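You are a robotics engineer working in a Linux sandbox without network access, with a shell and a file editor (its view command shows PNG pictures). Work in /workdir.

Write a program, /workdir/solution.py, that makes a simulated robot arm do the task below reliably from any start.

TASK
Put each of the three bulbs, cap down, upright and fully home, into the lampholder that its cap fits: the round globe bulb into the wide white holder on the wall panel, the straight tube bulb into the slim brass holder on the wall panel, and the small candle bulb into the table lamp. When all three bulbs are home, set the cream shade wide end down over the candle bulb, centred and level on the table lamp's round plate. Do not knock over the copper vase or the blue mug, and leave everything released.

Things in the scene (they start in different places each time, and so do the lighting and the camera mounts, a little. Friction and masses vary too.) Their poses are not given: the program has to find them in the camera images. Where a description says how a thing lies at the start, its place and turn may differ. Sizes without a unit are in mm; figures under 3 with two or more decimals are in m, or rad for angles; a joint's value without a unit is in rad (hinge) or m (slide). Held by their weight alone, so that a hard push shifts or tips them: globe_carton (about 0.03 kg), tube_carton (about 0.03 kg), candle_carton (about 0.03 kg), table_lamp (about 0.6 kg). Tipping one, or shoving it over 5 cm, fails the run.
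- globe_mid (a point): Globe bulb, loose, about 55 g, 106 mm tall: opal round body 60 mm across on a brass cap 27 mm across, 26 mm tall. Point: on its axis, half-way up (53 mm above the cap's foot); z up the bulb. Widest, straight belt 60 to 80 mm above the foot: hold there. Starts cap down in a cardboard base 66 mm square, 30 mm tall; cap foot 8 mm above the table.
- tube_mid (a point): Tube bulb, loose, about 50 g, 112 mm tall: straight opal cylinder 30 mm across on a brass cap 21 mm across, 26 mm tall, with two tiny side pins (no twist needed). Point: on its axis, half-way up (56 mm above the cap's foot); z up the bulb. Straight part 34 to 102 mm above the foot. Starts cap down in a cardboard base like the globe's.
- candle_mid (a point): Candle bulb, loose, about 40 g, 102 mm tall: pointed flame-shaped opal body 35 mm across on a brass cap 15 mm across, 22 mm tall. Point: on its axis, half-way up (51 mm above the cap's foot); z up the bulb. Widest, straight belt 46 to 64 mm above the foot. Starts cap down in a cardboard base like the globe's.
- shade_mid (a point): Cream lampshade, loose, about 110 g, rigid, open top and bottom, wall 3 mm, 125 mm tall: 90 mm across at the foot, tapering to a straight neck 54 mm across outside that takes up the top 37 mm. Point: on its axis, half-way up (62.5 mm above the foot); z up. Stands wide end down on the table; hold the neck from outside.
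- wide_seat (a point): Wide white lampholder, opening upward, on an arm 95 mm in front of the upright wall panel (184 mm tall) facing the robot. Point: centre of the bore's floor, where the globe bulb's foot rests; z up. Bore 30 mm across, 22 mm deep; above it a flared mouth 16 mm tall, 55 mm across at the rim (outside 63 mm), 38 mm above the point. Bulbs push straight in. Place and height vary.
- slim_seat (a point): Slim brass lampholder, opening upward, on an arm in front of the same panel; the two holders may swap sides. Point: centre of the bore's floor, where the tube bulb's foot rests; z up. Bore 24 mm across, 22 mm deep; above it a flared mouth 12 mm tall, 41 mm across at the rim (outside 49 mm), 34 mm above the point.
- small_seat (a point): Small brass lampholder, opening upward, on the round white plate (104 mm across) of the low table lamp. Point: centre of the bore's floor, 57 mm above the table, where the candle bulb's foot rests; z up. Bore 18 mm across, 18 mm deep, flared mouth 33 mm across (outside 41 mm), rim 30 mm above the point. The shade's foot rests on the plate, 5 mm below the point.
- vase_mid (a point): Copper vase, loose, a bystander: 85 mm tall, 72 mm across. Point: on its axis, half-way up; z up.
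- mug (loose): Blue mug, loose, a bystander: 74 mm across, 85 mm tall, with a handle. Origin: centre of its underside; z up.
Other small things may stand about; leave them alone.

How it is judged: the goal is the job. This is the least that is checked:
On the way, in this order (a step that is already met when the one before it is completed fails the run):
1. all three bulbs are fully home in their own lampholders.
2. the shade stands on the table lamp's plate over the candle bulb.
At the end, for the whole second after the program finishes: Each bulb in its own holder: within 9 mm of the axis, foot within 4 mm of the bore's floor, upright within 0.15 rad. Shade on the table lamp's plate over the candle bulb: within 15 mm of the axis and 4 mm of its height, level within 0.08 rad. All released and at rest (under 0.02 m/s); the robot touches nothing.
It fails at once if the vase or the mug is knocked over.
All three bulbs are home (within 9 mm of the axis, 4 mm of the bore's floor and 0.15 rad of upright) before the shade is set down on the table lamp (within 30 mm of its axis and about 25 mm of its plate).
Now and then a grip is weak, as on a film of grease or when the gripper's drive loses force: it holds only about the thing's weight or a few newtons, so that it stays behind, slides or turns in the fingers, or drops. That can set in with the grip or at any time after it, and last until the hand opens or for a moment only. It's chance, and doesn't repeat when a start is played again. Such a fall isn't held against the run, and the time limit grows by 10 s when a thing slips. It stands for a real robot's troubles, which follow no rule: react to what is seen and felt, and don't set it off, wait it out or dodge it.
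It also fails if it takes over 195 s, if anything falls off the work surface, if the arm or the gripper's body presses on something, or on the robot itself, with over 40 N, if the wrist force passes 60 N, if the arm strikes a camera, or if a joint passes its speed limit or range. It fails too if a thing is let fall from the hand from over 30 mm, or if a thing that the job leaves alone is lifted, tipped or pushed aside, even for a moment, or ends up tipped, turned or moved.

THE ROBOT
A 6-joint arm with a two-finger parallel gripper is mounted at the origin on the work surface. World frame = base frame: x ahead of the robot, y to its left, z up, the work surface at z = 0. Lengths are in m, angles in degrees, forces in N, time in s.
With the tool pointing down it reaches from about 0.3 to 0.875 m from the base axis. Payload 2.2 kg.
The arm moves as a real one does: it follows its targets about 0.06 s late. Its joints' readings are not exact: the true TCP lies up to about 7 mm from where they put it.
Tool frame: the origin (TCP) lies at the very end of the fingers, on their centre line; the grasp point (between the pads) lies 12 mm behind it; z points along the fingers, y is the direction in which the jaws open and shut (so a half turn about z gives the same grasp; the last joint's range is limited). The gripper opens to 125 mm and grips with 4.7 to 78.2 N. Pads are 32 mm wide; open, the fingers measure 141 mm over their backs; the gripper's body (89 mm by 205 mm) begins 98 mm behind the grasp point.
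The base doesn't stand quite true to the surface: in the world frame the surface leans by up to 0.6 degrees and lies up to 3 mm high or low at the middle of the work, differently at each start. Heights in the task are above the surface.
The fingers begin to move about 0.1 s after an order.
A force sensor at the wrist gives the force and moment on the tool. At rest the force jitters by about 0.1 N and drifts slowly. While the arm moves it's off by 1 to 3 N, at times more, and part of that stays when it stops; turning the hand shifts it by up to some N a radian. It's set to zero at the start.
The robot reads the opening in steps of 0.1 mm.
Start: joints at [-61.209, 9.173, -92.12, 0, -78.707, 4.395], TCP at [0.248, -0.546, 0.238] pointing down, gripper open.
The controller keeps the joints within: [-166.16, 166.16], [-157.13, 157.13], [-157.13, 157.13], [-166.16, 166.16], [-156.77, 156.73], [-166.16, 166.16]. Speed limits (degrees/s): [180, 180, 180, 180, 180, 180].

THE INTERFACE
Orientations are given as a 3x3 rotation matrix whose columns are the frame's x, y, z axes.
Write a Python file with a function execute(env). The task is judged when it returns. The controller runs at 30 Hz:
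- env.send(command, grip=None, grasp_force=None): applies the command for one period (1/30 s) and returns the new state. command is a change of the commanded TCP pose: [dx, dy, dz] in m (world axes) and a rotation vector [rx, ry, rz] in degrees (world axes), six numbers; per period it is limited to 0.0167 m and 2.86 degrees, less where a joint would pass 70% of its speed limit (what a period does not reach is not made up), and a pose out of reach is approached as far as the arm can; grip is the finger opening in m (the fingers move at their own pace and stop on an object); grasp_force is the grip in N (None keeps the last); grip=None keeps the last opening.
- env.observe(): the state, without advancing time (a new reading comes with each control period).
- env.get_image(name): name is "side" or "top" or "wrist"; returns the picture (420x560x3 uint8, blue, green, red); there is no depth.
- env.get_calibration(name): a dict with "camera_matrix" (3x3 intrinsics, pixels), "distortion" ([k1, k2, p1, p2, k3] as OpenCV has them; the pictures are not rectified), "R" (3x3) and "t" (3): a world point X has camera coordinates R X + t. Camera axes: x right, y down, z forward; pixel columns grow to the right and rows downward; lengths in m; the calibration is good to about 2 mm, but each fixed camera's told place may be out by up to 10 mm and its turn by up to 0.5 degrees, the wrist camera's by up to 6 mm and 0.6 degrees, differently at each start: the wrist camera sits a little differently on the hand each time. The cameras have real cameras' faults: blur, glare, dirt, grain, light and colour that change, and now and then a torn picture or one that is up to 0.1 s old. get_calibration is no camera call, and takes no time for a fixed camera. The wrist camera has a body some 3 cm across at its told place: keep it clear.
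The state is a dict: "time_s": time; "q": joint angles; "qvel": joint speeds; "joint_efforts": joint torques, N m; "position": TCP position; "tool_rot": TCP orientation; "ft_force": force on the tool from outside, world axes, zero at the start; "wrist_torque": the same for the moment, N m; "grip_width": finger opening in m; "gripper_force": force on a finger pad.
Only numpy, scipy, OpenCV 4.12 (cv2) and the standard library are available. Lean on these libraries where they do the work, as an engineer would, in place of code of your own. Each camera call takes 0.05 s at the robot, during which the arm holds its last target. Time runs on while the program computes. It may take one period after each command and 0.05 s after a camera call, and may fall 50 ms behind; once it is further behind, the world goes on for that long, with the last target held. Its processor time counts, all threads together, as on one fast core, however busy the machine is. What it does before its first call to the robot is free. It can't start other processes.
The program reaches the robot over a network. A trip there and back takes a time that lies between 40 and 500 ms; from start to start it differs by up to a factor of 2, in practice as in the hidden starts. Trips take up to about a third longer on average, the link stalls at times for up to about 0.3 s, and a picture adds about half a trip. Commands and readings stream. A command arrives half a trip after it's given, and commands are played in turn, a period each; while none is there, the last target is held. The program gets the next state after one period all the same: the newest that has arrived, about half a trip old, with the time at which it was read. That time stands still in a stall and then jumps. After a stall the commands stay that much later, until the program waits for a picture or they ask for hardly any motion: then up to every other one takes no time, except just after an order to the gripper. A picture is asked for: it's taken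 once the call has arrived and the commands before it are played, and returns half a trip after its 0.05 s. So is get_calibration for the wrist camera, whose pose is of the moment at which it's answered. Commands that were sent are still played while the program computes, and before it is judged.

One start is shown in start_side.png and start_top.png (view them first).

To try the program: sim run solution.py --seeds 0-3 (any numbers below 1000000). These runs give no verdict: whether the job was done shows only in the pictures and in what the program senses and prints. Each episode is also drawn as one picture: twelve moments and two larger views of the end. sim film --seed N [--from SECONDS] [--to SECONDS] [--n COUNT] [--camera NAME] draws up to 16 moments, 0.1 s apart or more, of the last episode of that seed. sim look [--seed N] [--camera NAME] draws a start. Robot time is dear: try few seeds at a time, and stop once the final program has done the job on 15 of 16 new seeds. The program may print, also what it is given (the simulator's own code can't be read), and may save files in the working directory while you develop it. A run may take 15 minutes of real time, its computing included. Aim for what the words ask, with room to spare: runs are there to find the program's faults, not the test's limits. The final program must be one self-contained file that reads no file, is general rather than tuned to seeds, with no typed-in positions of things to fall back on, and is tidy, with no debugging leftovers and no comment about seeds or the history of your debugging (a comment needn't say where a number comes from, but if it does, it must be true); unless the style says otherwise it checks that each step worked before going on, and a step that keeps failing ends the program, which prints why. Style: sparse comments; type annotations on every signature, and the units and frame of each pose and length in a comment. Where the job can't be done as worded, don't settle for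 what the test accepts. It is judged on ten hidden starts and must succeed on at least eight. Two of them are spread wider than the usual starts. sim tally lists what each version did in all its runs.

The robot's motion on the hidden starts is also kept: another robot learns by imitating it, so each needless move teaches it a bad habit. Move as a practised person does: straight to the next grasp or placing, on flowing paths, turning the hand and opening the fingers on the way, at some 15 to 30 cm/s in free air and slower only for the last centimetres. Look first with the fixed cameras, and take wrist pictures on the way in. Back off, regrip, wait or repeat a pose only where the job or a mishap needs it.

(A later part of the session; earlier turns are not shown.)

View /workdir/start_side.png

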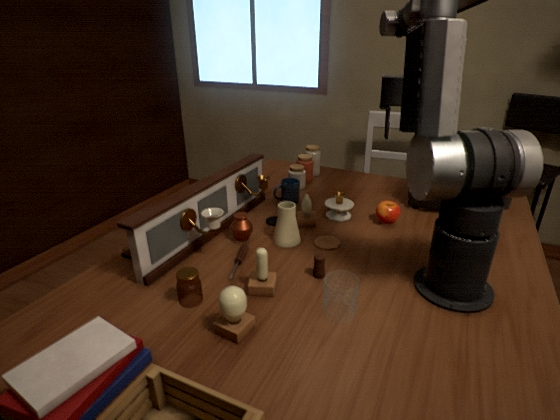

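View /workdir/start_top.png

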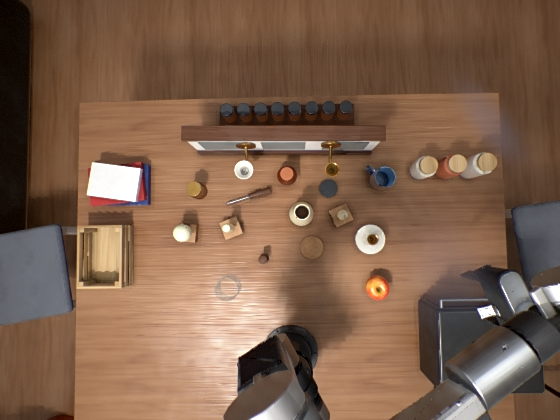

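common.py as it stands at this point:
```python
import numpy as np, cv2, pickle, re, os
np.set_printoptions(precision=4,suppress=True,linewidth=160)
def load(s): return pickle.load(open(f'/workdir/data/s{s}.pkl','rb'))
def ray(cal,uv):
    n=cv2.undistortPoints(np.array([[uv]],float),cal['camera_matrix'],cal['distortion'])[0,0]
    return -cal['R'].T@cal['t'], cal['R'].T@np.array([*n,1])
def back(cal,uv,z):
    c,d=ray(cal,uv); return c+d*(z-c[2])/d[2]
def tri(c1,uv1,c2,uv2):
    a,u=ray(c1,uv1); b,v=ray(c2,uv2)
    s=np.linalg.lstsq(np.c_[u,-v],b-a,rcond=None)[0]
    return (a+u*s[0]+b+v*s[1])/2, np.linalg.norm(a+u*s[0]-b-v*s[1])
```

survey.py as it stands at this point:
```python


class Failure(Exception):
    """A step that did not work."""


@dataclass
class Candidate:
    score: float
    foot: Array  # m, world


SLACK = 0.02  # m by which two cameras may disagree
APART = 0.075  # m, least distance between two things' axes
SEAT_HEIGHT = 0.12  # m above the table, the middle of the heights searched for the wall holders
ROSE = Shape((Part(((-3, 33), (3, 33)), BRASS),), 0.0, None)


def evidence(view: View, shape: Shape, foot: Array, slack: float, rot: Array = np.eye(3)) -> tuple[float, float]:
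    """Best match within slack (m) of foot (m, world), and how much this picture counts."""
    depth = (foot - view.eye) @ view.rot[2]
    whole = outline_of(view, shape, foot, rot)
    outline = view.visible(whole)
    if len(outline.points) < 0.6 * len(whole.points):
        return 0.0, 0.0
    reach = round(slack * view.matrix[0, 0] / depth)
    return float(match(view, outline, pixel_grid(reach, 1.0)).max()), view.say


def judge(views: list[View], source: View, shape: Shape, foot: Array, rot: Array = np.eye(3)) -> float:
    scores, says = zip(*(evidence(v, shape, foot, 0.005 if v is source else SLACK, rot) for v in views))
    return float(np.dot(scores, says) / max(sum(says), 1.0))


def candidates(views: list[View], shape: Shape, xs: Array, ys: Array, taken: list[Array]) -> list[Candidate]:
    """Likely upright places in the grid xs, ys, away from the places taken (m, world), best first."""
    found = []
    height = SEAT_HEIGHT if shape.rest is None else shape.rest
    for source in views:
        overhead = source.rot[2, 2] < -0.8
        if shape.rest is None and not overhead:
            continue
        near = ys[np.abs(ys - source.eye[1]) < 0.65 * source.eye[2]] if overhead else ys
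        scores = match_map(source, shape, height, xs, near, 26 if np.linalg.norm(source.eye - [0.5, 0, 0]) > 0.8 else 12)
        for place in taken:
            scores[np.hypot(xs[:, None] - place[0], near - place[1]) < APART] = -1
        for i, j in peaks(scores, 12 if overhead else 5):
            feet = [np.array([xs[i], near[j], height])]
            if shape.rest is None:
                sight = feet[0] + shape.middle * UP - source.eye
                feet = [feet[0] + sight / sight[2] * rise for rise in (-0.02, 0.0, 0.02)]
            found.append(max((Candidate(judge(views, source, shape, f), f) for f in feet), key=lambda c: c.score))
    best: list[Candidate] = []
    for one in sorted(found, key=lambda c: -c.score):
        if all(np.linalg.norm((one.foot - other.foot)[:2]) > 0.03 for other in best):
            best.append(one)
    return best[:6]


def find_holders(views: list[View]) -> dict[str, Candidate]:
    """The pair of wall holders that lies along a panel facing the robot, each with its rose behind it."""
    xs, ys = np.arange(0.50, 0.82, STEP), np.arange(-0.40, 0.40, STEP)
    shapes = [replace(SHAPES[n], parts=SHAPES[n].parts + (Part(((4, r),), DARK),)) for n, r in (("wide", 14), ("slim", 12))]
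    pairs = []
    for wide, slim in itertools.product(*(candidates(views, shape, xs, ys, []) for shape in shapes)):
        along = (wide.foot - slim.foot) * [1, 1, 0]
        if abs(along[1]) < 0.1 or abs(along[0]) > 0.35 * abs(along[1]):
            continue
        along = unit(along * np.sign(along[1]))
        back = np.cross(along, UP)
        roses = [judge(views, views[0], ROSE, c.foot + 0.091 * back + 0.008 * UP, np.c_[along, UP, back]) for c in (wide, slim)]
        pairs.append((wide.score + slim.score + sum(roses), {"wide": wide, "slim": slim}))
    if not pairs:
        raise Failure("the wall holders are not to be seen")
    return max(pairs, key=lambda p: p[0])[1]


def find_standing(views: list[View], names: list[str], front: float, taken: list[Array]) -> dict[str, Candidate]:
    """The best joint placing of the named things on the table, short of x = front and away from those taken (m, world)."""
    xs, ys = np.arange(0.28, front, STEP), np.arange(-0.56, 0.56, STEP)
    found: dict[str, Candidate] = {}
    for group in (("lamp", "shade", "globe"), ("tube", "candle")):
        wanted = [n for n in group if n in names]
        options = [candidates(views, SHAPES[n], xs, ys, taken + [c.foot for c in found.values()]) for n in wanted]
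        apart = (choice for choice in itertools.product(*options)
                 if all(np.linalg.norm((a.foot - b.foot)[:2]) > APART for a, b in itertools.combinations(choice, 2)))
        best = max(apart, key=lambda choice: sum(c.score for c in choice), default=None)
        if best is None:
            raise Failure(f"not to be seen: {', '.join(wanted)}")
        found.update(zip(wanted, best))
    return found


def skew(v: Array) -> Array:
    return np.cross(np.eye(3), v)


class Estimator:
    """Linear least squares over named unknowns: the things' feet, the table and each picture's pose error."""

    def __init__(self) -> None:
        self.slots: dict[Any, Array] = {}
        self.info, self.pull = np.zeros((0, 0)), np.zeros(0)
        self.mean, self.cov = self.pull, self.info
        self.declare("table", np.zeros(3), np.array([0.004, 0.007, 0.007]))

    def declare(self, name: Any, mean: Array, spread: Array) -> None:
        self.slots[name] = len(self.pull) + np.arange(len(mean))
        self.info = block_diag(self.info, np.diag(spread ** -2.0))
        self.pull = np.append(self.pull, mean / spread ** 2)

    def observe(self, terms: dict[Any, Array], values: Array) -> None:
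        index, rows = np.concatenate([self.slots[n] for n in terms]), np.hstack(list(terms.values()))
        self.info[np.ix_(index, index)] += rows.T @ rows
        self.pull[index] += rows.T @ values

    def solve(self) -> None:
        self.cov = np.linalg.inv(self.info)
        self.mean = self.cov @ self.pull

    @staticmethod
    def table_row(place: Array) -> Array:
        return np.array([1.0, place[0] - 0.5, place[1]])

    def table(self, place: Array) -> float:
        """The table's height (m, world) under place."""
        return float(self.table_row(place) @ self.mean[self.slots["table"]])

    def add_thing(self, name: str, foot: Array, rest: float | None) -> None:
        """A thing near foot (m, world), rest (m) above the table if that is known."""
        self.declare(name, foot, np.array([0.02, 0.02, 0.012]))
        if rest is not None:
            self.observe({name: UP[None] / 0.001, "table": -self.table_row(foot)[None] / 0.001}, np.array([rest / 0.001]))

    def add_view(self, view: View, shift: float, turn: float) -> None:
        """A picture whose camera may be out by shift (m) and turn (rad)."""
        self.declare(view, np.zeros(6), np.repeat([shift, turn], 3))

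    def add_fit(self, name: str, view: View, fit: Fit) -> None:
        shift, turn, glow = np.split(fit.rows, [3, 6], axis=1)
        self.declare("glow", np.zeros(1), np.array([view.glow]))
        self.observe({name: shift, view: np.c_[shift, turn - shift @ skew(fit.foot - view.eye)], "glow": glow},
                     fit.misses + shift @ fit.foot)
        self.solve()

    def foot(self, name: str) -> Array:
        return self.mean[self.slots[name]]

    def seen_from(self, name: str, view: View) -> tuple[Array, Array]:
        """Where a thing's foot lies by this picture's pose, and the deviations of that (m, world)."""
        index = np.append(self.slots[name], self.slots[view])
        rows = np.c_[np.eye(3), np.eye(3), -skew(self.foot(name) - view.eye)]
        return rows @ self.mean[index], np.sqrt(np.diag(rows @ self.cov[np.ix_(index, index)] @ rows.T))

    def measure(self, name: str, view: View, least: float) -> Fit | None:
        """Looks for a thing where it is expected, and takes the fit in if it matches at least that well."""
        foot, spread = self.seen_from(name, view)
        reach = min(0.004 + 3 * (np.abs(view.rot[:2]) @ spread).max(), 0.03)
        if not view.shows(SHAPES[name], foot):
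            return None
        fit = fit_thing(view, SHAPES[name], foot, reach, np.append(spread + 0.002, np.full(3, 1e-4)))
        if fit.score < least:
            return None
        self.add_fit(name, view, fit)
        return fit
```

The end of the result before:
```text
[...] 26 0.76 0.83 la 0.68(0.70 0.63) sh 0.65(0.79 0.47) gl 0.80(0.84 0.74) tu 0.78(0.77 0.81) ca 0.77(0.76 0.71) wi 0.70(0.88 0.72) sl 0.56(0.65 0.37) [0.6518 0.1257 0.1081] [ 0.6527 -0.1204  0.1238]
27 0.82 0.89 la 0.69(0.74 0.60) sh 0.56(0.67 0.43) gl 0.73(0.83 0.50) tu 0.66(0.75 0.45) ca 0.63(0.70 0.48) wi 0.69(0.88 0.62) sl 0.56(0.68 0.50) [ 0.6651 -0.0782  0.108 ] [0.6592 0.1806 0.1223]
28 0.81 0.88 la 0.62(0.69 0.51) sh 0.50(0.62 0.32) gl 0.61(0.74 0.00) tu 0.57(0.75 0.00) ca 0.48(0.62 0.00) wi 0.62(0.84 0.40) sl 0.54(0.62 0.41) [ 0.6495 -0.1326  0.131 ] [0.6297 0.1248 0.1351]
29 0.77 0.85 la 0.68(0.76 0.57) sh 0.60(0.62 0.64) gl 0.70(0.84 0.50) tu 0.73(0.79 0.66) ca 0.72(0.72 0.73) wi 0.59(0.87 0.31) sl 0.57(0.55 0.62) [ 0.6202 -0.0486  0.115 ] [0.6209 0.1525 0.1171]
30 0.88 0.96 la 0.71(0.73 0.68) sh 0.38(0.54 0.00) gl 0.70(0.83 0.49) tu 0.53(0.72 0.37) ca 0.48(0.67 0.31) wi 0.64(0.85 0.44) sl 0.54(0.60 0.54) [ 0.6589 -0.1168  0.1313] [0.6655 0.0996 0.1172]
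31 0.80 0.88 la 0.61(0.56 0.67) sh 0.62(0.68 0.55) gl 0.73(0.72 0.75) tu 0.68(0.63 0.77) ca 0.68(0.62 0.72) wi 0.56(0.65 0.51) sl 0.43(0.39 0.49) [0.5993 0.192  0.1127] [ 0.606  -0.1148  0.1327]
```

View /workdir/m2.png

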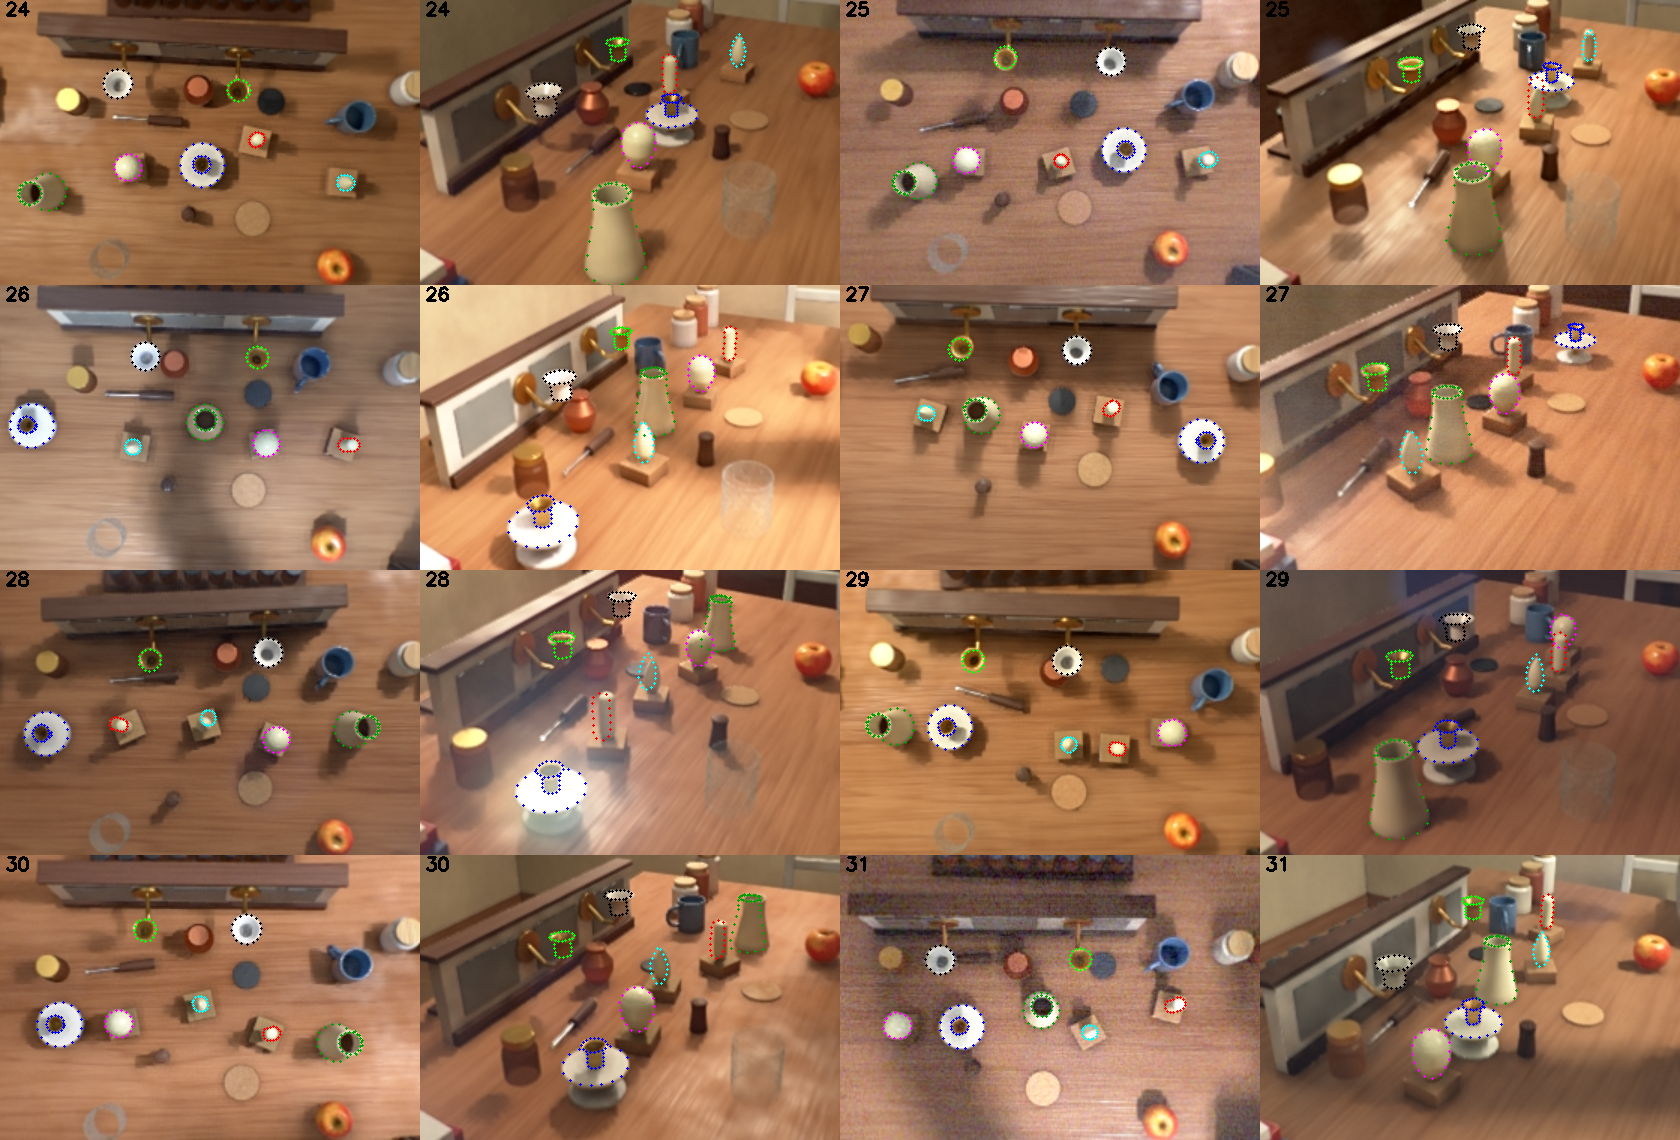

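```bash
cd /workdir; python3 - <<'E'
s=open('survey.py').read()
s=s.replace('''        self.declare("glow", np.zeros(1), np.array([view.glow]))
        self.observe({name: shift, view: np.c_[shift, turn - shift @ skew(fit.foot - view.eye)], "glow": glow},''','''        blur = 0.8 * view.glow * np.linalg.norm(fit.foot - view.eye) / view.matrix[0, 0]
        self.declare("misfit", np.zeros(4), np.array([blur, blur, blur, view.glow]))
        self.observe({name: shift, view: np.c_[shift, turn - shift @ skew(fit.foot - view.eye)], "misfit": np.c_[shift, glow]},''').replace("blur = 0.8","blur = 0.6")
open('survey.py','w').write(s)
E
cat > task.py <<'E'


RATE = 30.0
DOWN = np.diag([1.0, -1.0, -1.0])  # tool axes in the world: fingers down, jaws along y, camera ahead
CRUISE, NEAR, CREEP = 0.28, 0.10, 0.012  # m/s
ACCELERATION = 0.8  # m/s^2
TURN_RATE = 1.3  # rad/s


def rounded(points: list[Array], speeds: list[float], radius: float) -> tuple[Array, Array]:
    """A polyline (m, world) with its corners rounded over radius (m), densely sampled, and its speed limits (m/s)."""
    path, limits = [points[0][None]], [np.array(speeds[:1])]
    for k in range(1, len(points)):
        a, b, c = points[k - 1], points[k], points[min(k + 1, len(points) - 1)]
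        cut = min(radius, 0.5 * np.linalg.norm(b - a), 0.5 * np.linalg.norm(c - b))
        entry, leave = b + cut * unit(a - b), b + cut * unit(c - b)
        line = np.linspace(path[-1][-1], entry, 2 + int(np.linalg.norm(entry - path[-1][-1]) / 0.001))[1:]
        t = np.linspace(0, 1, 3 + int(cut / 0.0005))[1:, None]
        path += [line, (1 - t) ** 2 * entry + 2 * t * (1 - t) * b + t ** 2 * leave]
        limits += [np.full(len(line), speeds[k - 1]), np.where(t[:, 0] < 0.5, speeds[k - 1], speeds[min(k, len(speeds) - 1)])]
    dense, limit = np.vstack(path), np.concatenate(limits)
    keep = np.append(True, np.linalg.norm(np.diff(dense, axis=0), axis=1) > 1e-6)
    return dense[keep], limit[keep]


def timed(path: Array, limit: Array) -> tuple[Array, Array]:
    """One position (m, world) per period along a path, from rest to rest, and the share of the way done."""
    steps = np.diff(path, axis=0)
    lengths = np.linalg.norm(steps, axis=1)
    bend = np.linalg.norm(np.diff(unit(steps), axis=0), axis=1) / lengths[1:]
    speed = np.minimum(limit, np.r_[0, np.sqrt(1.5 * ACCELERATION / (bend + 1e-6)), 0])
    run = np.append(0, np.cumsum(lengths))
    gain = 2 * ACCELERATION * run
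    squared = np.minimum(np.minimum.accumulate(speed ** 2 - gain) + gain, np.minimum.accumulate((speed ** 2 + gain)[::-1])[::-1] - gain)
    speed = np.sqrt(np.maximum(squared, 0))
    clock = np.append(0, np.cumsum(2 * lengths / np.maximum(speed[1:] + speed[:-1], 0.004)))
    done = np.interp(np.arange(-3, clock[-1] * RATE + 4) / RATE, clock, run)
    done = np.convolve(done, np.full(4, 0.25), "valid")[1:]
    return np.stack([np.interp(done, run, path[:, k]) for k in range(3)], 1), done / run[-1]


class Arm:
    """Keeps the commanded TCP pose (position in m and axes, world) and the newest state."""

    def __init__(self, env: Any) -> None:
        self.env, self.state = env, env.observe()
        self.position, self.rot = self.state["position"].copy(), self.state["tool_rot"].copy()
        self.opening, self.force = float(self.state["grip_width"]), 10.0

    def step(self, position: Array, rot: Array) -> None:
        turn = Rotation.from_matrix(rot @ self.rot.T).as_rotvec(degrees=True)
        self.state = self.env.send(np.append(position - self.position, turn), self.opening, self.force)
        self.position, self.rot = position, rot

    def hold(self, seconds: float) -> None:
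        for _ in range(round(seconds * RATE)):
            self.step(self.position, self.rot)

    def grip(self, opening: float, seconds: float) -> None:
        """Moves the fingers evenly to an opening (m)."""
        for self.opening in np.linspace(self.opening, opening, round(seconds * RATE) + 1)[1:]:
            self.step(self.position, self.rot)

    def follow(self, points: list[Array], speeds: list[float], rot: Array | None = None, opening: float | None = None,
               during: tuple[float, float] = (0.0, 1.0), stop: Callable[[dict], bool] | None = None, radius: float = 0.04) -> bool:
        """Moves the TCP through points (m, world) at speeds (m/s); turns to rot (world) and opens to opening (m)
        during that share of the way. False if stop ended the move."""
        path, limit = rounded([self.position] + points, speeds, radius)
        if len(path) < 3:
            return True
        first_rot, first_opening = self.rot, self.opening
        turn = np.zeros(3) if rot is None else Rotation.from_matrix(rot @ first_rot.T).as_rotvec()
        length = np.linalg.norm(np.diff(path, axis=0), axis=1).sum() * (during[1] - during[0])
        positions, done = timed(path, np.minimum(limit, TURN_RATE * length / (1.5 * np.linalg.norm(turn) + 1e-9)))
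        share = np.clip((done - during[0]) / (during[1] - during[0]), 0, 1)
        share = share * share * (3 - 2 * share)
        index, pace, stopped = -1.0, 1.0, False
        while index < len(positions) - 1 and pace > 0:
            index = min(index + pace, len(positions) - 1)
            low, part = int(index), index % 1
            high = min(low + 1, len(positions) - 1)
            now = share[low] + part * (share[high] - share[low])
            if opening is not None:
                self.opening = first_opening + now * (opening - first_opening)
            self.step(positions[low] + part * (positions[high] - positions[low]), Rotation.from_rotvec(now * turn).as_matrix() @ first_rot)
            stopped = stopped or (stop is not None and stop(self.state))
            if stopped:
                pace -= 1.5 * ACCELERATION / RATE ** 2 / (np.linalg.norm(positions[high] - positions[low]) + 1e-9)
        return not stopped

    def picture(self, name: str) -> Array:
        """A picture with the arm at rest; the commanded pose is then taken to be the pose read."""
        self.hold(0.1)
        image = self.env.get_image(name)
        self.state = self.env.observe()
        if np.abs(self.state["qvel"]).max() < 2.0:
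            self.position, self.rot = self.state["position"].copy(), self.state["tool_rot"].copy()
        return image


def finger_edges(half: float) -> list[tuple[Array, Array, int]]:
    """The ends (m, tool frame) of the fingers' edges as the wrist camera sees them, at half (m) of the opening."""
    edges = [((-0.011, 0.0, -0.0012), (0.011, 0.0, -0.0012)),
             ((-0.016, 0.0, -0.04), (-0.016, 0.0, -0.004)),
             ((0.0154, 0.0065, -0.004), (0.0154, 0.0103, -0.07))]
    return [(*((np.array(edge) + [0, half, 0]) * [1, side, 1]), side) for side in (-1, 1) for edge in edges]


class WristCamera:
    """The wrist camera's mount (tool frame), corrected by where it sees the fingers."""

    def __init__(self, arm: Arm) -> None:
        self.arm, self.lens = arm, arm.env.get_calibration("wrist")
        state = arm.env.observe()
        self.rot = self.lens["R"] @ state["tool_rot"]
        self.eye = state["tool_rot"].T @ (-self.lens["R"].T @ self.lens["t"] - state["position"])
        self.spread = np.repeat([0.0035, 0.006], 3)
        self.info, self.pull = np.diag(np.append(self.spread, 0.5) ** -2.0), np.zeros(7)

    def look(self, empty: bool) -> View:
        view = View(self.arm.picture("wrist"), self.lens, self.rot, self.eye, say=2.0)
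        state = self.arm.state
        half = state["grip_width"] / 2
        if empty:
            self.calibrate(view, half)
        error = np.linalg.solve(self.info, self.pull)
        turn = Rotation.from_rotvec(error[3:6]).as_matrix()
        view.rot, view.eye = self.rot @ turn, turn.T @ (self.eye - error[:3])
        finger = np.array([[x, half + y, z] for x in (-0.016, 0.016) for y, z in ((0, 0), (0.007, 0), (0, -0.1), (0.013, -0.1))])
        body = np.array([[x, y, -0.11] for x in (-0.05, 0.0185) for y in (-0.1, 0.1)])
        view.blind = [view.hull(points) for points in (finger, finger * [1, -1, 1], body)]
        view.rot, view.eye = view.rot @ state["tool_rot"].T, state["position"] + state["tool_rot"] @ view.eye
        return view

    def calibrate(self, view: View, half: float) -> None:
        def contour(origin: Array, rot: Array) -> Outline:
            points, normals = [], []
            for start, end, side in finger_edges(half):
                points.append(origin + np.linspace(start, end, 14) @ rot.T)
                along = unit(np.diff(view.project(points[-1][[0, -1]]), axis=0))
                normals.append(np.repeat(side * along[:, ::-1] * [1, -1], 14, axis=0))
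            return Outline(np.vstack(points), np.vstack(normals), np.full(84, DARK), np.ones(84))

        shifts = pixel_grid(15, 1.0)
        shift = shifts[np.argmax(match(view, contour(np.zeros(3), np.eye(3)), shifts))]
        fit = fit_edges(view, contour, np.zeros(3), np.eye(3), self.spread, shift @ view.rot[:2] * 0.19 / view.matrix[0, 0])
        note("fingers", fit)
        if fit.score > 0.3:
            self.info += fit.rows.T @ fit.rows
            self.pull += fit.rows.T @ (fit.misses + fit.rows[:, :6] @ np.append(fit.foot, Rotation.from_matrix(fit.rot).as_rotvec()))


@dataclass(frozen=True)
class Load:
    """Sizes in m; heights from the thing's foot, or from the seat for its holder."""
    holder: str
    width: float  # between the pads
    radius: float
    height: float
    reach: float  # height of the TCP when held
    seat: float  # height of the foot when home
    mouth: float  # height the foot must clear over the holder
    force: float  # N


LOADS = {
    "globe": Load("wide", 0.060, 0.030, 0.106, 0.054, 0.0, 0.038, 12.0),
    "tube": Load("slim", 0.030, 0.015, 0.112, 0.054, 0.0, 0.034, 12.0),
    "candle": Load("lamp", 0.035, 0.018, 0.102, 0.045, 0.0, 0.030, 12.0),
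    "shade": Load("lamp", 0.054, 0.045, 0.125, 0.096, -0.005, 0.102, 15.0),
}
BULBS = ("globe", "tube", "candle")
TWIN = {"tube": "candle", "candle": "tube"}
CLUTTER = 0.10  # m above the table that small bystanders may reach
MARGIN = 0.022  # m


class Job:
    def __init__(self, env: Any) -> None:
        self.arm = Arm(env)
        self.fixed = [self.fixed_view(name, say) for name, say in (("top", 1.0), ("side", 0.7))]
        self.camera = WristCamera(self.arm)
        self.scene = Estimator()
        self.home: list[str] = []
        self.held: str | None = None
        found = find_holders(self.fixed)
        self.front = min(c.foot[0] for c in found.values()) - 0.03
        found = find_standing(self.fixed, ["lamp", *LOADS], self.front, []) | found
        for view in self.fixed:
            self.scene.add_view(view, 0.006, 0.005)
        for name, one in found.items():
            self.scene.add_thing(name, one.foot, SHAPES[name].rest)
            self.scene.solve()
            for view in self.fixed:
                self.scene.measure(name, view, 0.33)
        note("survey", {n: self.scene.foot(n) for n in found})

    def fixed_view(self, name: str, say: float) -> View:
        lens = self.arm.env.get_calibration(name)
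        return View(self.arm.env.get_image(name), lens, lens["R"], -lens["R"].T @ lens["t"], say, glow=2.0)

    def obstacles(self) -> list[tuple[Array, float]]:
        """The top centre (m, world) and radius (m) of each tall thing."""
        tall = [(self.scene.foot(n) + 0.038 * UP, 0.032) for n in ("wide", "slim")]
        for name, load in LOADS.items():
            if name != self.held:
                tall.append((self.scene.foot(load.holder if name in self.home else name) + load.height * UP, load.radius))
        return tall

    def route(self, goal: Array, lift: float, hang: float, radius: float) -> list[Array]:
        """Waypoints (m, world) up by lift and then in an arc to goal, for a hand and load that reach radius (m) round
        the TCP and hang (m) below it."""
        start = self.arm.position + lift * UP
        line = np.linspace(start, goal, 41)
        need = np.array([self.scene.table(p) + CLUTTER for p in line])
        for top, size in self.obstacles():
            close = np.linalg.norm((line - top)[:, :2], axis=1) < size + radius + 0.015
            need[close] = np.maximum(need[close], top[2])
        line[:, 2] = np.maximum(line[:, 2], need + hang + MARGIN)
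        arc = [0]
        while arc[-1] < 40:
            k = arc[-1]
            rise = (line[k + 1:, 2] - line[k, 2]) / np.arange(1, 41 - k)
            arc.append(k + 1 + int(np.nonzero(rise >= rise.max() - 3e-4)[0][-1]))
        points = list(line[arc])
        return points[1:] if points[0][2] - self.arm.position[2] < 0.002 else points

    def look(self, target: str) -> tuple[View, Fit | None]:
        """A wrist picture, from which the target and whatever else is still in place are measured."""
        view = self.camera.look(self.held is None)
        self.scene.add_view(view, 0.0012, 0.003)
        self.scene.solve()
        if self.held:
            self.check_hold(view)
        fit = self.scene.measure(target, view, 0.3)
        note("target " + target, fit, view, target)
        used = [target, self.held, *self.home, *(LOADS[n].holder for n in self.home)]
        for name in SHAPES:
            if name not in used:
                note("also " + name, self.scene.measure(name, view, 0.45), view, name)
        return view, fit

    def check_hold(self, view: View) -> None:
        state, shape = self.arm.state, SHAPES[self.held]
        foot = state["position"] + state["tool_rot"] @ self.grasp
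        fit = fit_thing(view, shape, foot, 0.008, np.array([0.003, 0.001, 0.004, 0.01, 0.05, 1e-4]))
        note("held", replace(fit, foot=fit.foot - foot), view, None)
        note("heldpose", fit, view, self.held)
        view.blind.append(view.hull(np.vstack([surface(p, fit.foot, fit.rot) for p in shape.parts])))

    def pick(self, name: str, lift: float) -> None:
        load, arm = LOADS[name], self.arm
        points = self.route(self.scene.foot(name) + (load.height + 0.035) * UP, lift, 0.0, 0.05)
        arm.follow(points, [CRUISE] * len(points), DOWN, load.width + 0.034, (0.1, 0.9))
        view, fit = self.look(name)
        if name in TWIN:
            note("twin", fit_thing(view, SHAPES[TWIN[name]], fit.foot, 0.006, np.array([0.004] * 3 + [1e-4] * 3)))
        foot = self.scene.seen_from(name, view)[0]
        note("aim", foot)
        arm.force = load.force
        arm.follow([foot + (load.height + 0.012) * UP, foot + load.reach * UP], [0.2, 0.15], DOWN, during=(0.0, 0.5))
        arm.grip(load.width - 0.012, 0.2)
        arm.hold(0.23)
        self.held, self.grasp = name, np.array([0, 0, load.reach])

    def place(self, name: str) -> None:
        load, arm = LOADS[name], self.arm
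        seat = self.scene.foot(load.holder)
        heading = unit(unit((seat - arm.position) * [1, 1, 0]) + [0.0 if name == "shade" else 0.8, 0, 0])
        points = self.route(seat + (load.mouth + 0.027 + load.reach) * UP - 0.07 * heading, 0.06, load.reach, max(load.radius, 0.025))
        arm.follow(points, [CRUISE] * len(points))
        note("width", arm.state["grip_width"])
        view, fit = self.look(load.holder)
        seat = self.scene.seen_from(load.holder, view)[0]
        note("seat", (seat, self.scene.seen_from(load.holder, view)[1]))
        home = seat + (load.seat + load.reach) * UP
        over = np.append(home[:2], max(seat[2] + load.mouth + load.reach + 0.02, min(arm.position[2], home[2] + 0.15)))
        base = arm.state["ft_force"].copy()
        note("insert", home)
        free = arm.follow([over, home + 0.035 * UP, home + 0.004 * UP, home - 0.012 * UP], [0.2, 0.12, 0.05, CREEP], DOWN, during=(0.0, 0.3), radius=0.025,
                          stop=lambda s: s["position"][2] < over[2] - 0.02 and s["ft_force"][2] - base[2] > 3.5)
        note("contact", (free, arm.state["position"] - home, arm.position - home, arm.state["ft_force"] - base))
        arm.grip(load.width + 0.026, 0.1)
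        arm.hold(0.15)
        self.held = None
        self.home.append(name)

    def next_bulb(self) -> str:
        def length(order: tuple[str, ...]) -> float:
            stops = [self.arm.position] + [self.scene.foot(n) for b in order for n in (b, LOADS[b].holder)] + [self.scene.foot("shade")]
            return float(np.linalg.norm(np.diff(stops, axis=0)[:, :2], axis=1).sum())

        return min(itertools.permutations(n for n in BULBS if n not in self.home), key=length)[0]

    def run(self) -> None:
        for k in range(4):
            name = self.next_bulb() if k < 3 else "shade"
            self.pick(name, 0.0)
            self.place(name)
        self.arm.follow([self.arm.position + 0.07 * UP], [0.2])


def execute(env: Any) -> None:
    try:
        Job(env).run()
    except Failure as failure:
        print(f"Stopped: {failure}.")
E
cat > harness.py <<'E'


import pickle, time as _t
LOG = dict(notes=[], ticks=[], pics=[], cal={})
class Rec:
    def __init__(s, env): s.env = env; s.P = np.zeros(3)
    def send(s, c, g=None, f=None):
        st = s.env.send(c, g, f); s.P = s.P + np.asarray(c)[:3]; LOG['ticks'].append((s.P, g, st)); return st
    def observe(s): return s.env.observe()
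    def get_image(s, n):
        im = s.env.get_image(n); LOG['pics'].append((n, im, s.env.observe(), len(LOG['ticks']))); return im
    def get_calibration(s, n):
        c = s.env.get_calibration(n); LOG['cal'][n] = (c, s.env.observe()); return c
def note(tag, x, view=None, name=None):
    t = LOG['ticks'][-1][2]['time_s'] if LOG['ticks'] else 0
    pts = None
    if isinstance(x, Fit):
        if view is not None and name: pts = view.project(view.visible(outline_of(view, SHAPES[name], x.foot, x.rot, 40)).points)
        x = '%s rot %s score %.2f' % ((x.foot * 1000).round(1), Rotation.from_matrix(x.rot).as_rotvec(degrees=True).round(1), x.score)
    LOG['notes'].append((t, len(LOG['ticks']), len(LOG['pics']) - 1, tag, x, pts))
_execute = execute
def execute(env):
    try: _execute(Rec(env))
    finally:
        n = '%08d' % (abs(LOG['cal']['top'][0]['t'].sum()) * 1e7 % 1e8)
        pickle.dump(LOG, open('runs/r_%s.pkl' % n, 'wb')); print('ID', n)
E
cat > go.sh <<'E'
#!/bin/bash
# usage: go.sh seeds [extra harness]
cd /workdir; mkdir -p runs; cat vis.py survey.py task.py harness.py $2 > dev.py
sim run dev.py --seeds $1 > last.log; cat last.log
python3 - <<'P'
import re,os
for blk in re.split(r'(?m)^(?=seed \d+: )',open('last.log').read()):
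    m=re.match(r'seed (\d+): ',blk); i=re.search(r'ID (\d+)',blk)
    if m and i: os.rename(f'runs/r_{i[1]}.pkl',f'runs/s{m[1]}.pkl')
P
E
chmod +x go.sh
cat > show.py <<'E'
from common import *
import sys
s=sys.argv[1]; L=pickle.load(open(f'runs/s{s}.pkl','rb'))
for t,k,p,tag,x,pts in L['notes']:
    if not tag.startswith('heldpose') and not (tag.startswith('also') and (x is None or len(sys.argv)>2)): print('%.1f'%t,tag,x)
ims=[]
for i,(n,im,st,k) in enumerate(L['pics']):
    if n!='wrist' and i<2: continue
    c=L['cal'][n][0]; z=cv2.undistort(im,c['camera_matrix'],c['distortion'])
    for t,k,p,tag,x,pts in L['notes']:
        if p==i and pts is not None:
            for q in pts: cv2.circle(z,tuple(q.round().astype(int)),0,(255,0,0) if 'held' not in tag else (0,160,0),2)
    cv2.putText(z,'%d %.1f'%(i,st['time_s']),(5,15),0,.5,(0,255,0)); ims.append(z[:330] if n=='wrist' else z[60:390])
ims+=[ims[0]*0]*(-len(ims)%3)
cv2.imwrite('m0.png',np.vstack([np.hstack(ims[i:i+3]) for i in range(0,len(ims),3)]))
E
./go.sh 3; python3 show.py 3
```

```text
seed 3: ran (41.82 s, 2.1 s of it while the program computed)
  peaks (forces smoothed over 0.04 s; joint_speed as a share of its limit): {'wrist_N': 17.85, 'joint_speed': 0.33}
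  printed:
    ID 17198990
seed 3 drawn, picture: /workdir/pics/film_38_3.png
1 run
0.0 survey {'lamp': array([ 0.4547, -0.2191,  0.056 ]), 'shade': array([ 0.5232,  0.189 , -0.0025]), 'globe': array([0.4475, 0.018 , 0.0064]), 'tube': array([ 0.4242, -0.3633,  0.0076]), 'candle': array([0.4801, 0.362 , 0.0051]), 'wide': array([0.6555, 0.0895, 0.1331]), 'slim': array([ 0.6632, -0.129 ,  0.123 ])}
4.0 fingers [ 0.7 -0.6 -2.8] rot [ 0.1 -0.  -0. ] score 0.54
4.0 target tube [ 418.3 -346.2    3.5] rot [-0.  0.  0.] score 0.76
4.0 also lamp [ 446.6 -202.7   49.5] rot [ 0. -0. -0.] score 0.72
4.0 twin [ 411.6 -344.2    6. ] rot [-0. -0.  0.] score 0.62
4.0 aim [ 0.4179 -0.346   0.0022]
7.8 width 0.02964
8.0 held [-0.9  0.6 -0.7] rot [-0.   1.8  0. ] score 0.26
8.0 target slim [ 652.9 -110.2  124.1] rot [-0. -0.  0.] score 0.69
8.0 seat (array([ 0.6529, -0.1102,  0.1241]), array([0.0004, 0.0004, 0.0017]))
8.0 insert [ 0.6529 -0.1102  0.1781]
11.2 contact (False, array([ 0.0009,  0.0005, -0.0069]), array([ 0.    ,  0.    , -0.0114]), array([-0.8192,  0.3291,  4.9976]))
14.2 fingers [ 0.8 -0.5 -3.1] rot [ 0.2 -0.  -0.1] score 0.54
14.2 target candle [468.4 367.6   5.2] rot [ 0. -0. -0.] score 0.76
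14.2 also shade [512.9 199.9  -5.4] rot [-0.  0.  0.] score 0.79
14.2 twin [469.3 368.1   6.3] rot [-0.  0.  0.] score 0.35
14.2 aim [0.4681 0.3676 0.0037]
18.9 width 0.034735999999999996
19.0 held [-0.9  0.4 -3.5] rot [-0.1  1.5  0. ] score 0.58
19.0 target lamp [ 447.7 -203.8   49.7] rot [ 0. -0. -0.] score 0.78
19.0 also globe [436.1  31.9   4.4] rot [-0.  0. -0.] score 0.64
19.0 seat (array([ 0.4478, -0.2036,  0.0506]), array([0.0003, 0.0004, 0.0014]))
19.0 insert [ 0.4478 -0.2036  0.0956]
21.7 contact (False, array([ 0.0003, -0.0004, -0.0001]), array([ 0.    ,  0.    , -0.0039]), array([-1.0913,  0.5211,  4.2437]))
23.7 fingers [ 0.7 -0.7 -3. ] rot [ 0.1  0.  -0.1] score 0.56
23.7 target globe [437.3  30.1   3.7] rot [0. 0. 0.] score 0.80
23.7 also shade [509.7 202.7  -7.2] rot [0. 0. 0.] score 0.66
23.7 aim [0.4368 0.0302 0.0026]
26.9 width 0.059384
27.0 held [ 0.7  0.6 -0.4] rot [-0.2  0.7  0. ] score 0.59
27.0 target wide [644.8 101.6 127.1] rot [-0. -0.  0.] score 0.86
27.0 seat (array([0.6448, 0.1016, 0.1279]), array([0.0004, 0.0004, 0.0029]))
27.0 insert [0.6448 0.1016 0.1819]
29.8 contact (False, array([ 0.0004, -0.0004, -0.002 ]), array([ 0.    ,  0.    , -0.0064]), array([-1.2782, -2.1874,  6.9355]))
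31.7 fingers [ 0.8 -0.6 -3.3] rot [ 0.1 -0.1 -0.1] score 0.40
31.7 target shade [509.5 200.4  -9.1] rot [ 0. -0.  0.] score 0.74
31.7 aim [ 0.5097  0.2004 -0.008 ]
35.7 width 0.053663999999999996
35.8 held [2.6 0.9 1.7] rot [ 0.1 -0.5 -0. ] score 0.47
35.8 target lamp None
35.8 seat (array([ 0.4482, -0.2053,  0.0507]), array([0.002 , 0.002 , 0.0018]))
35.8 insert [ 0.4482 -0.2053  0.1417]
39.3 contact (False, array([ 0.0006, -0.0003, -0.0048]), array([ 0.   ,  0.   , -0.009]), array([-0.2041,  0.2538,  3.5443]))
```

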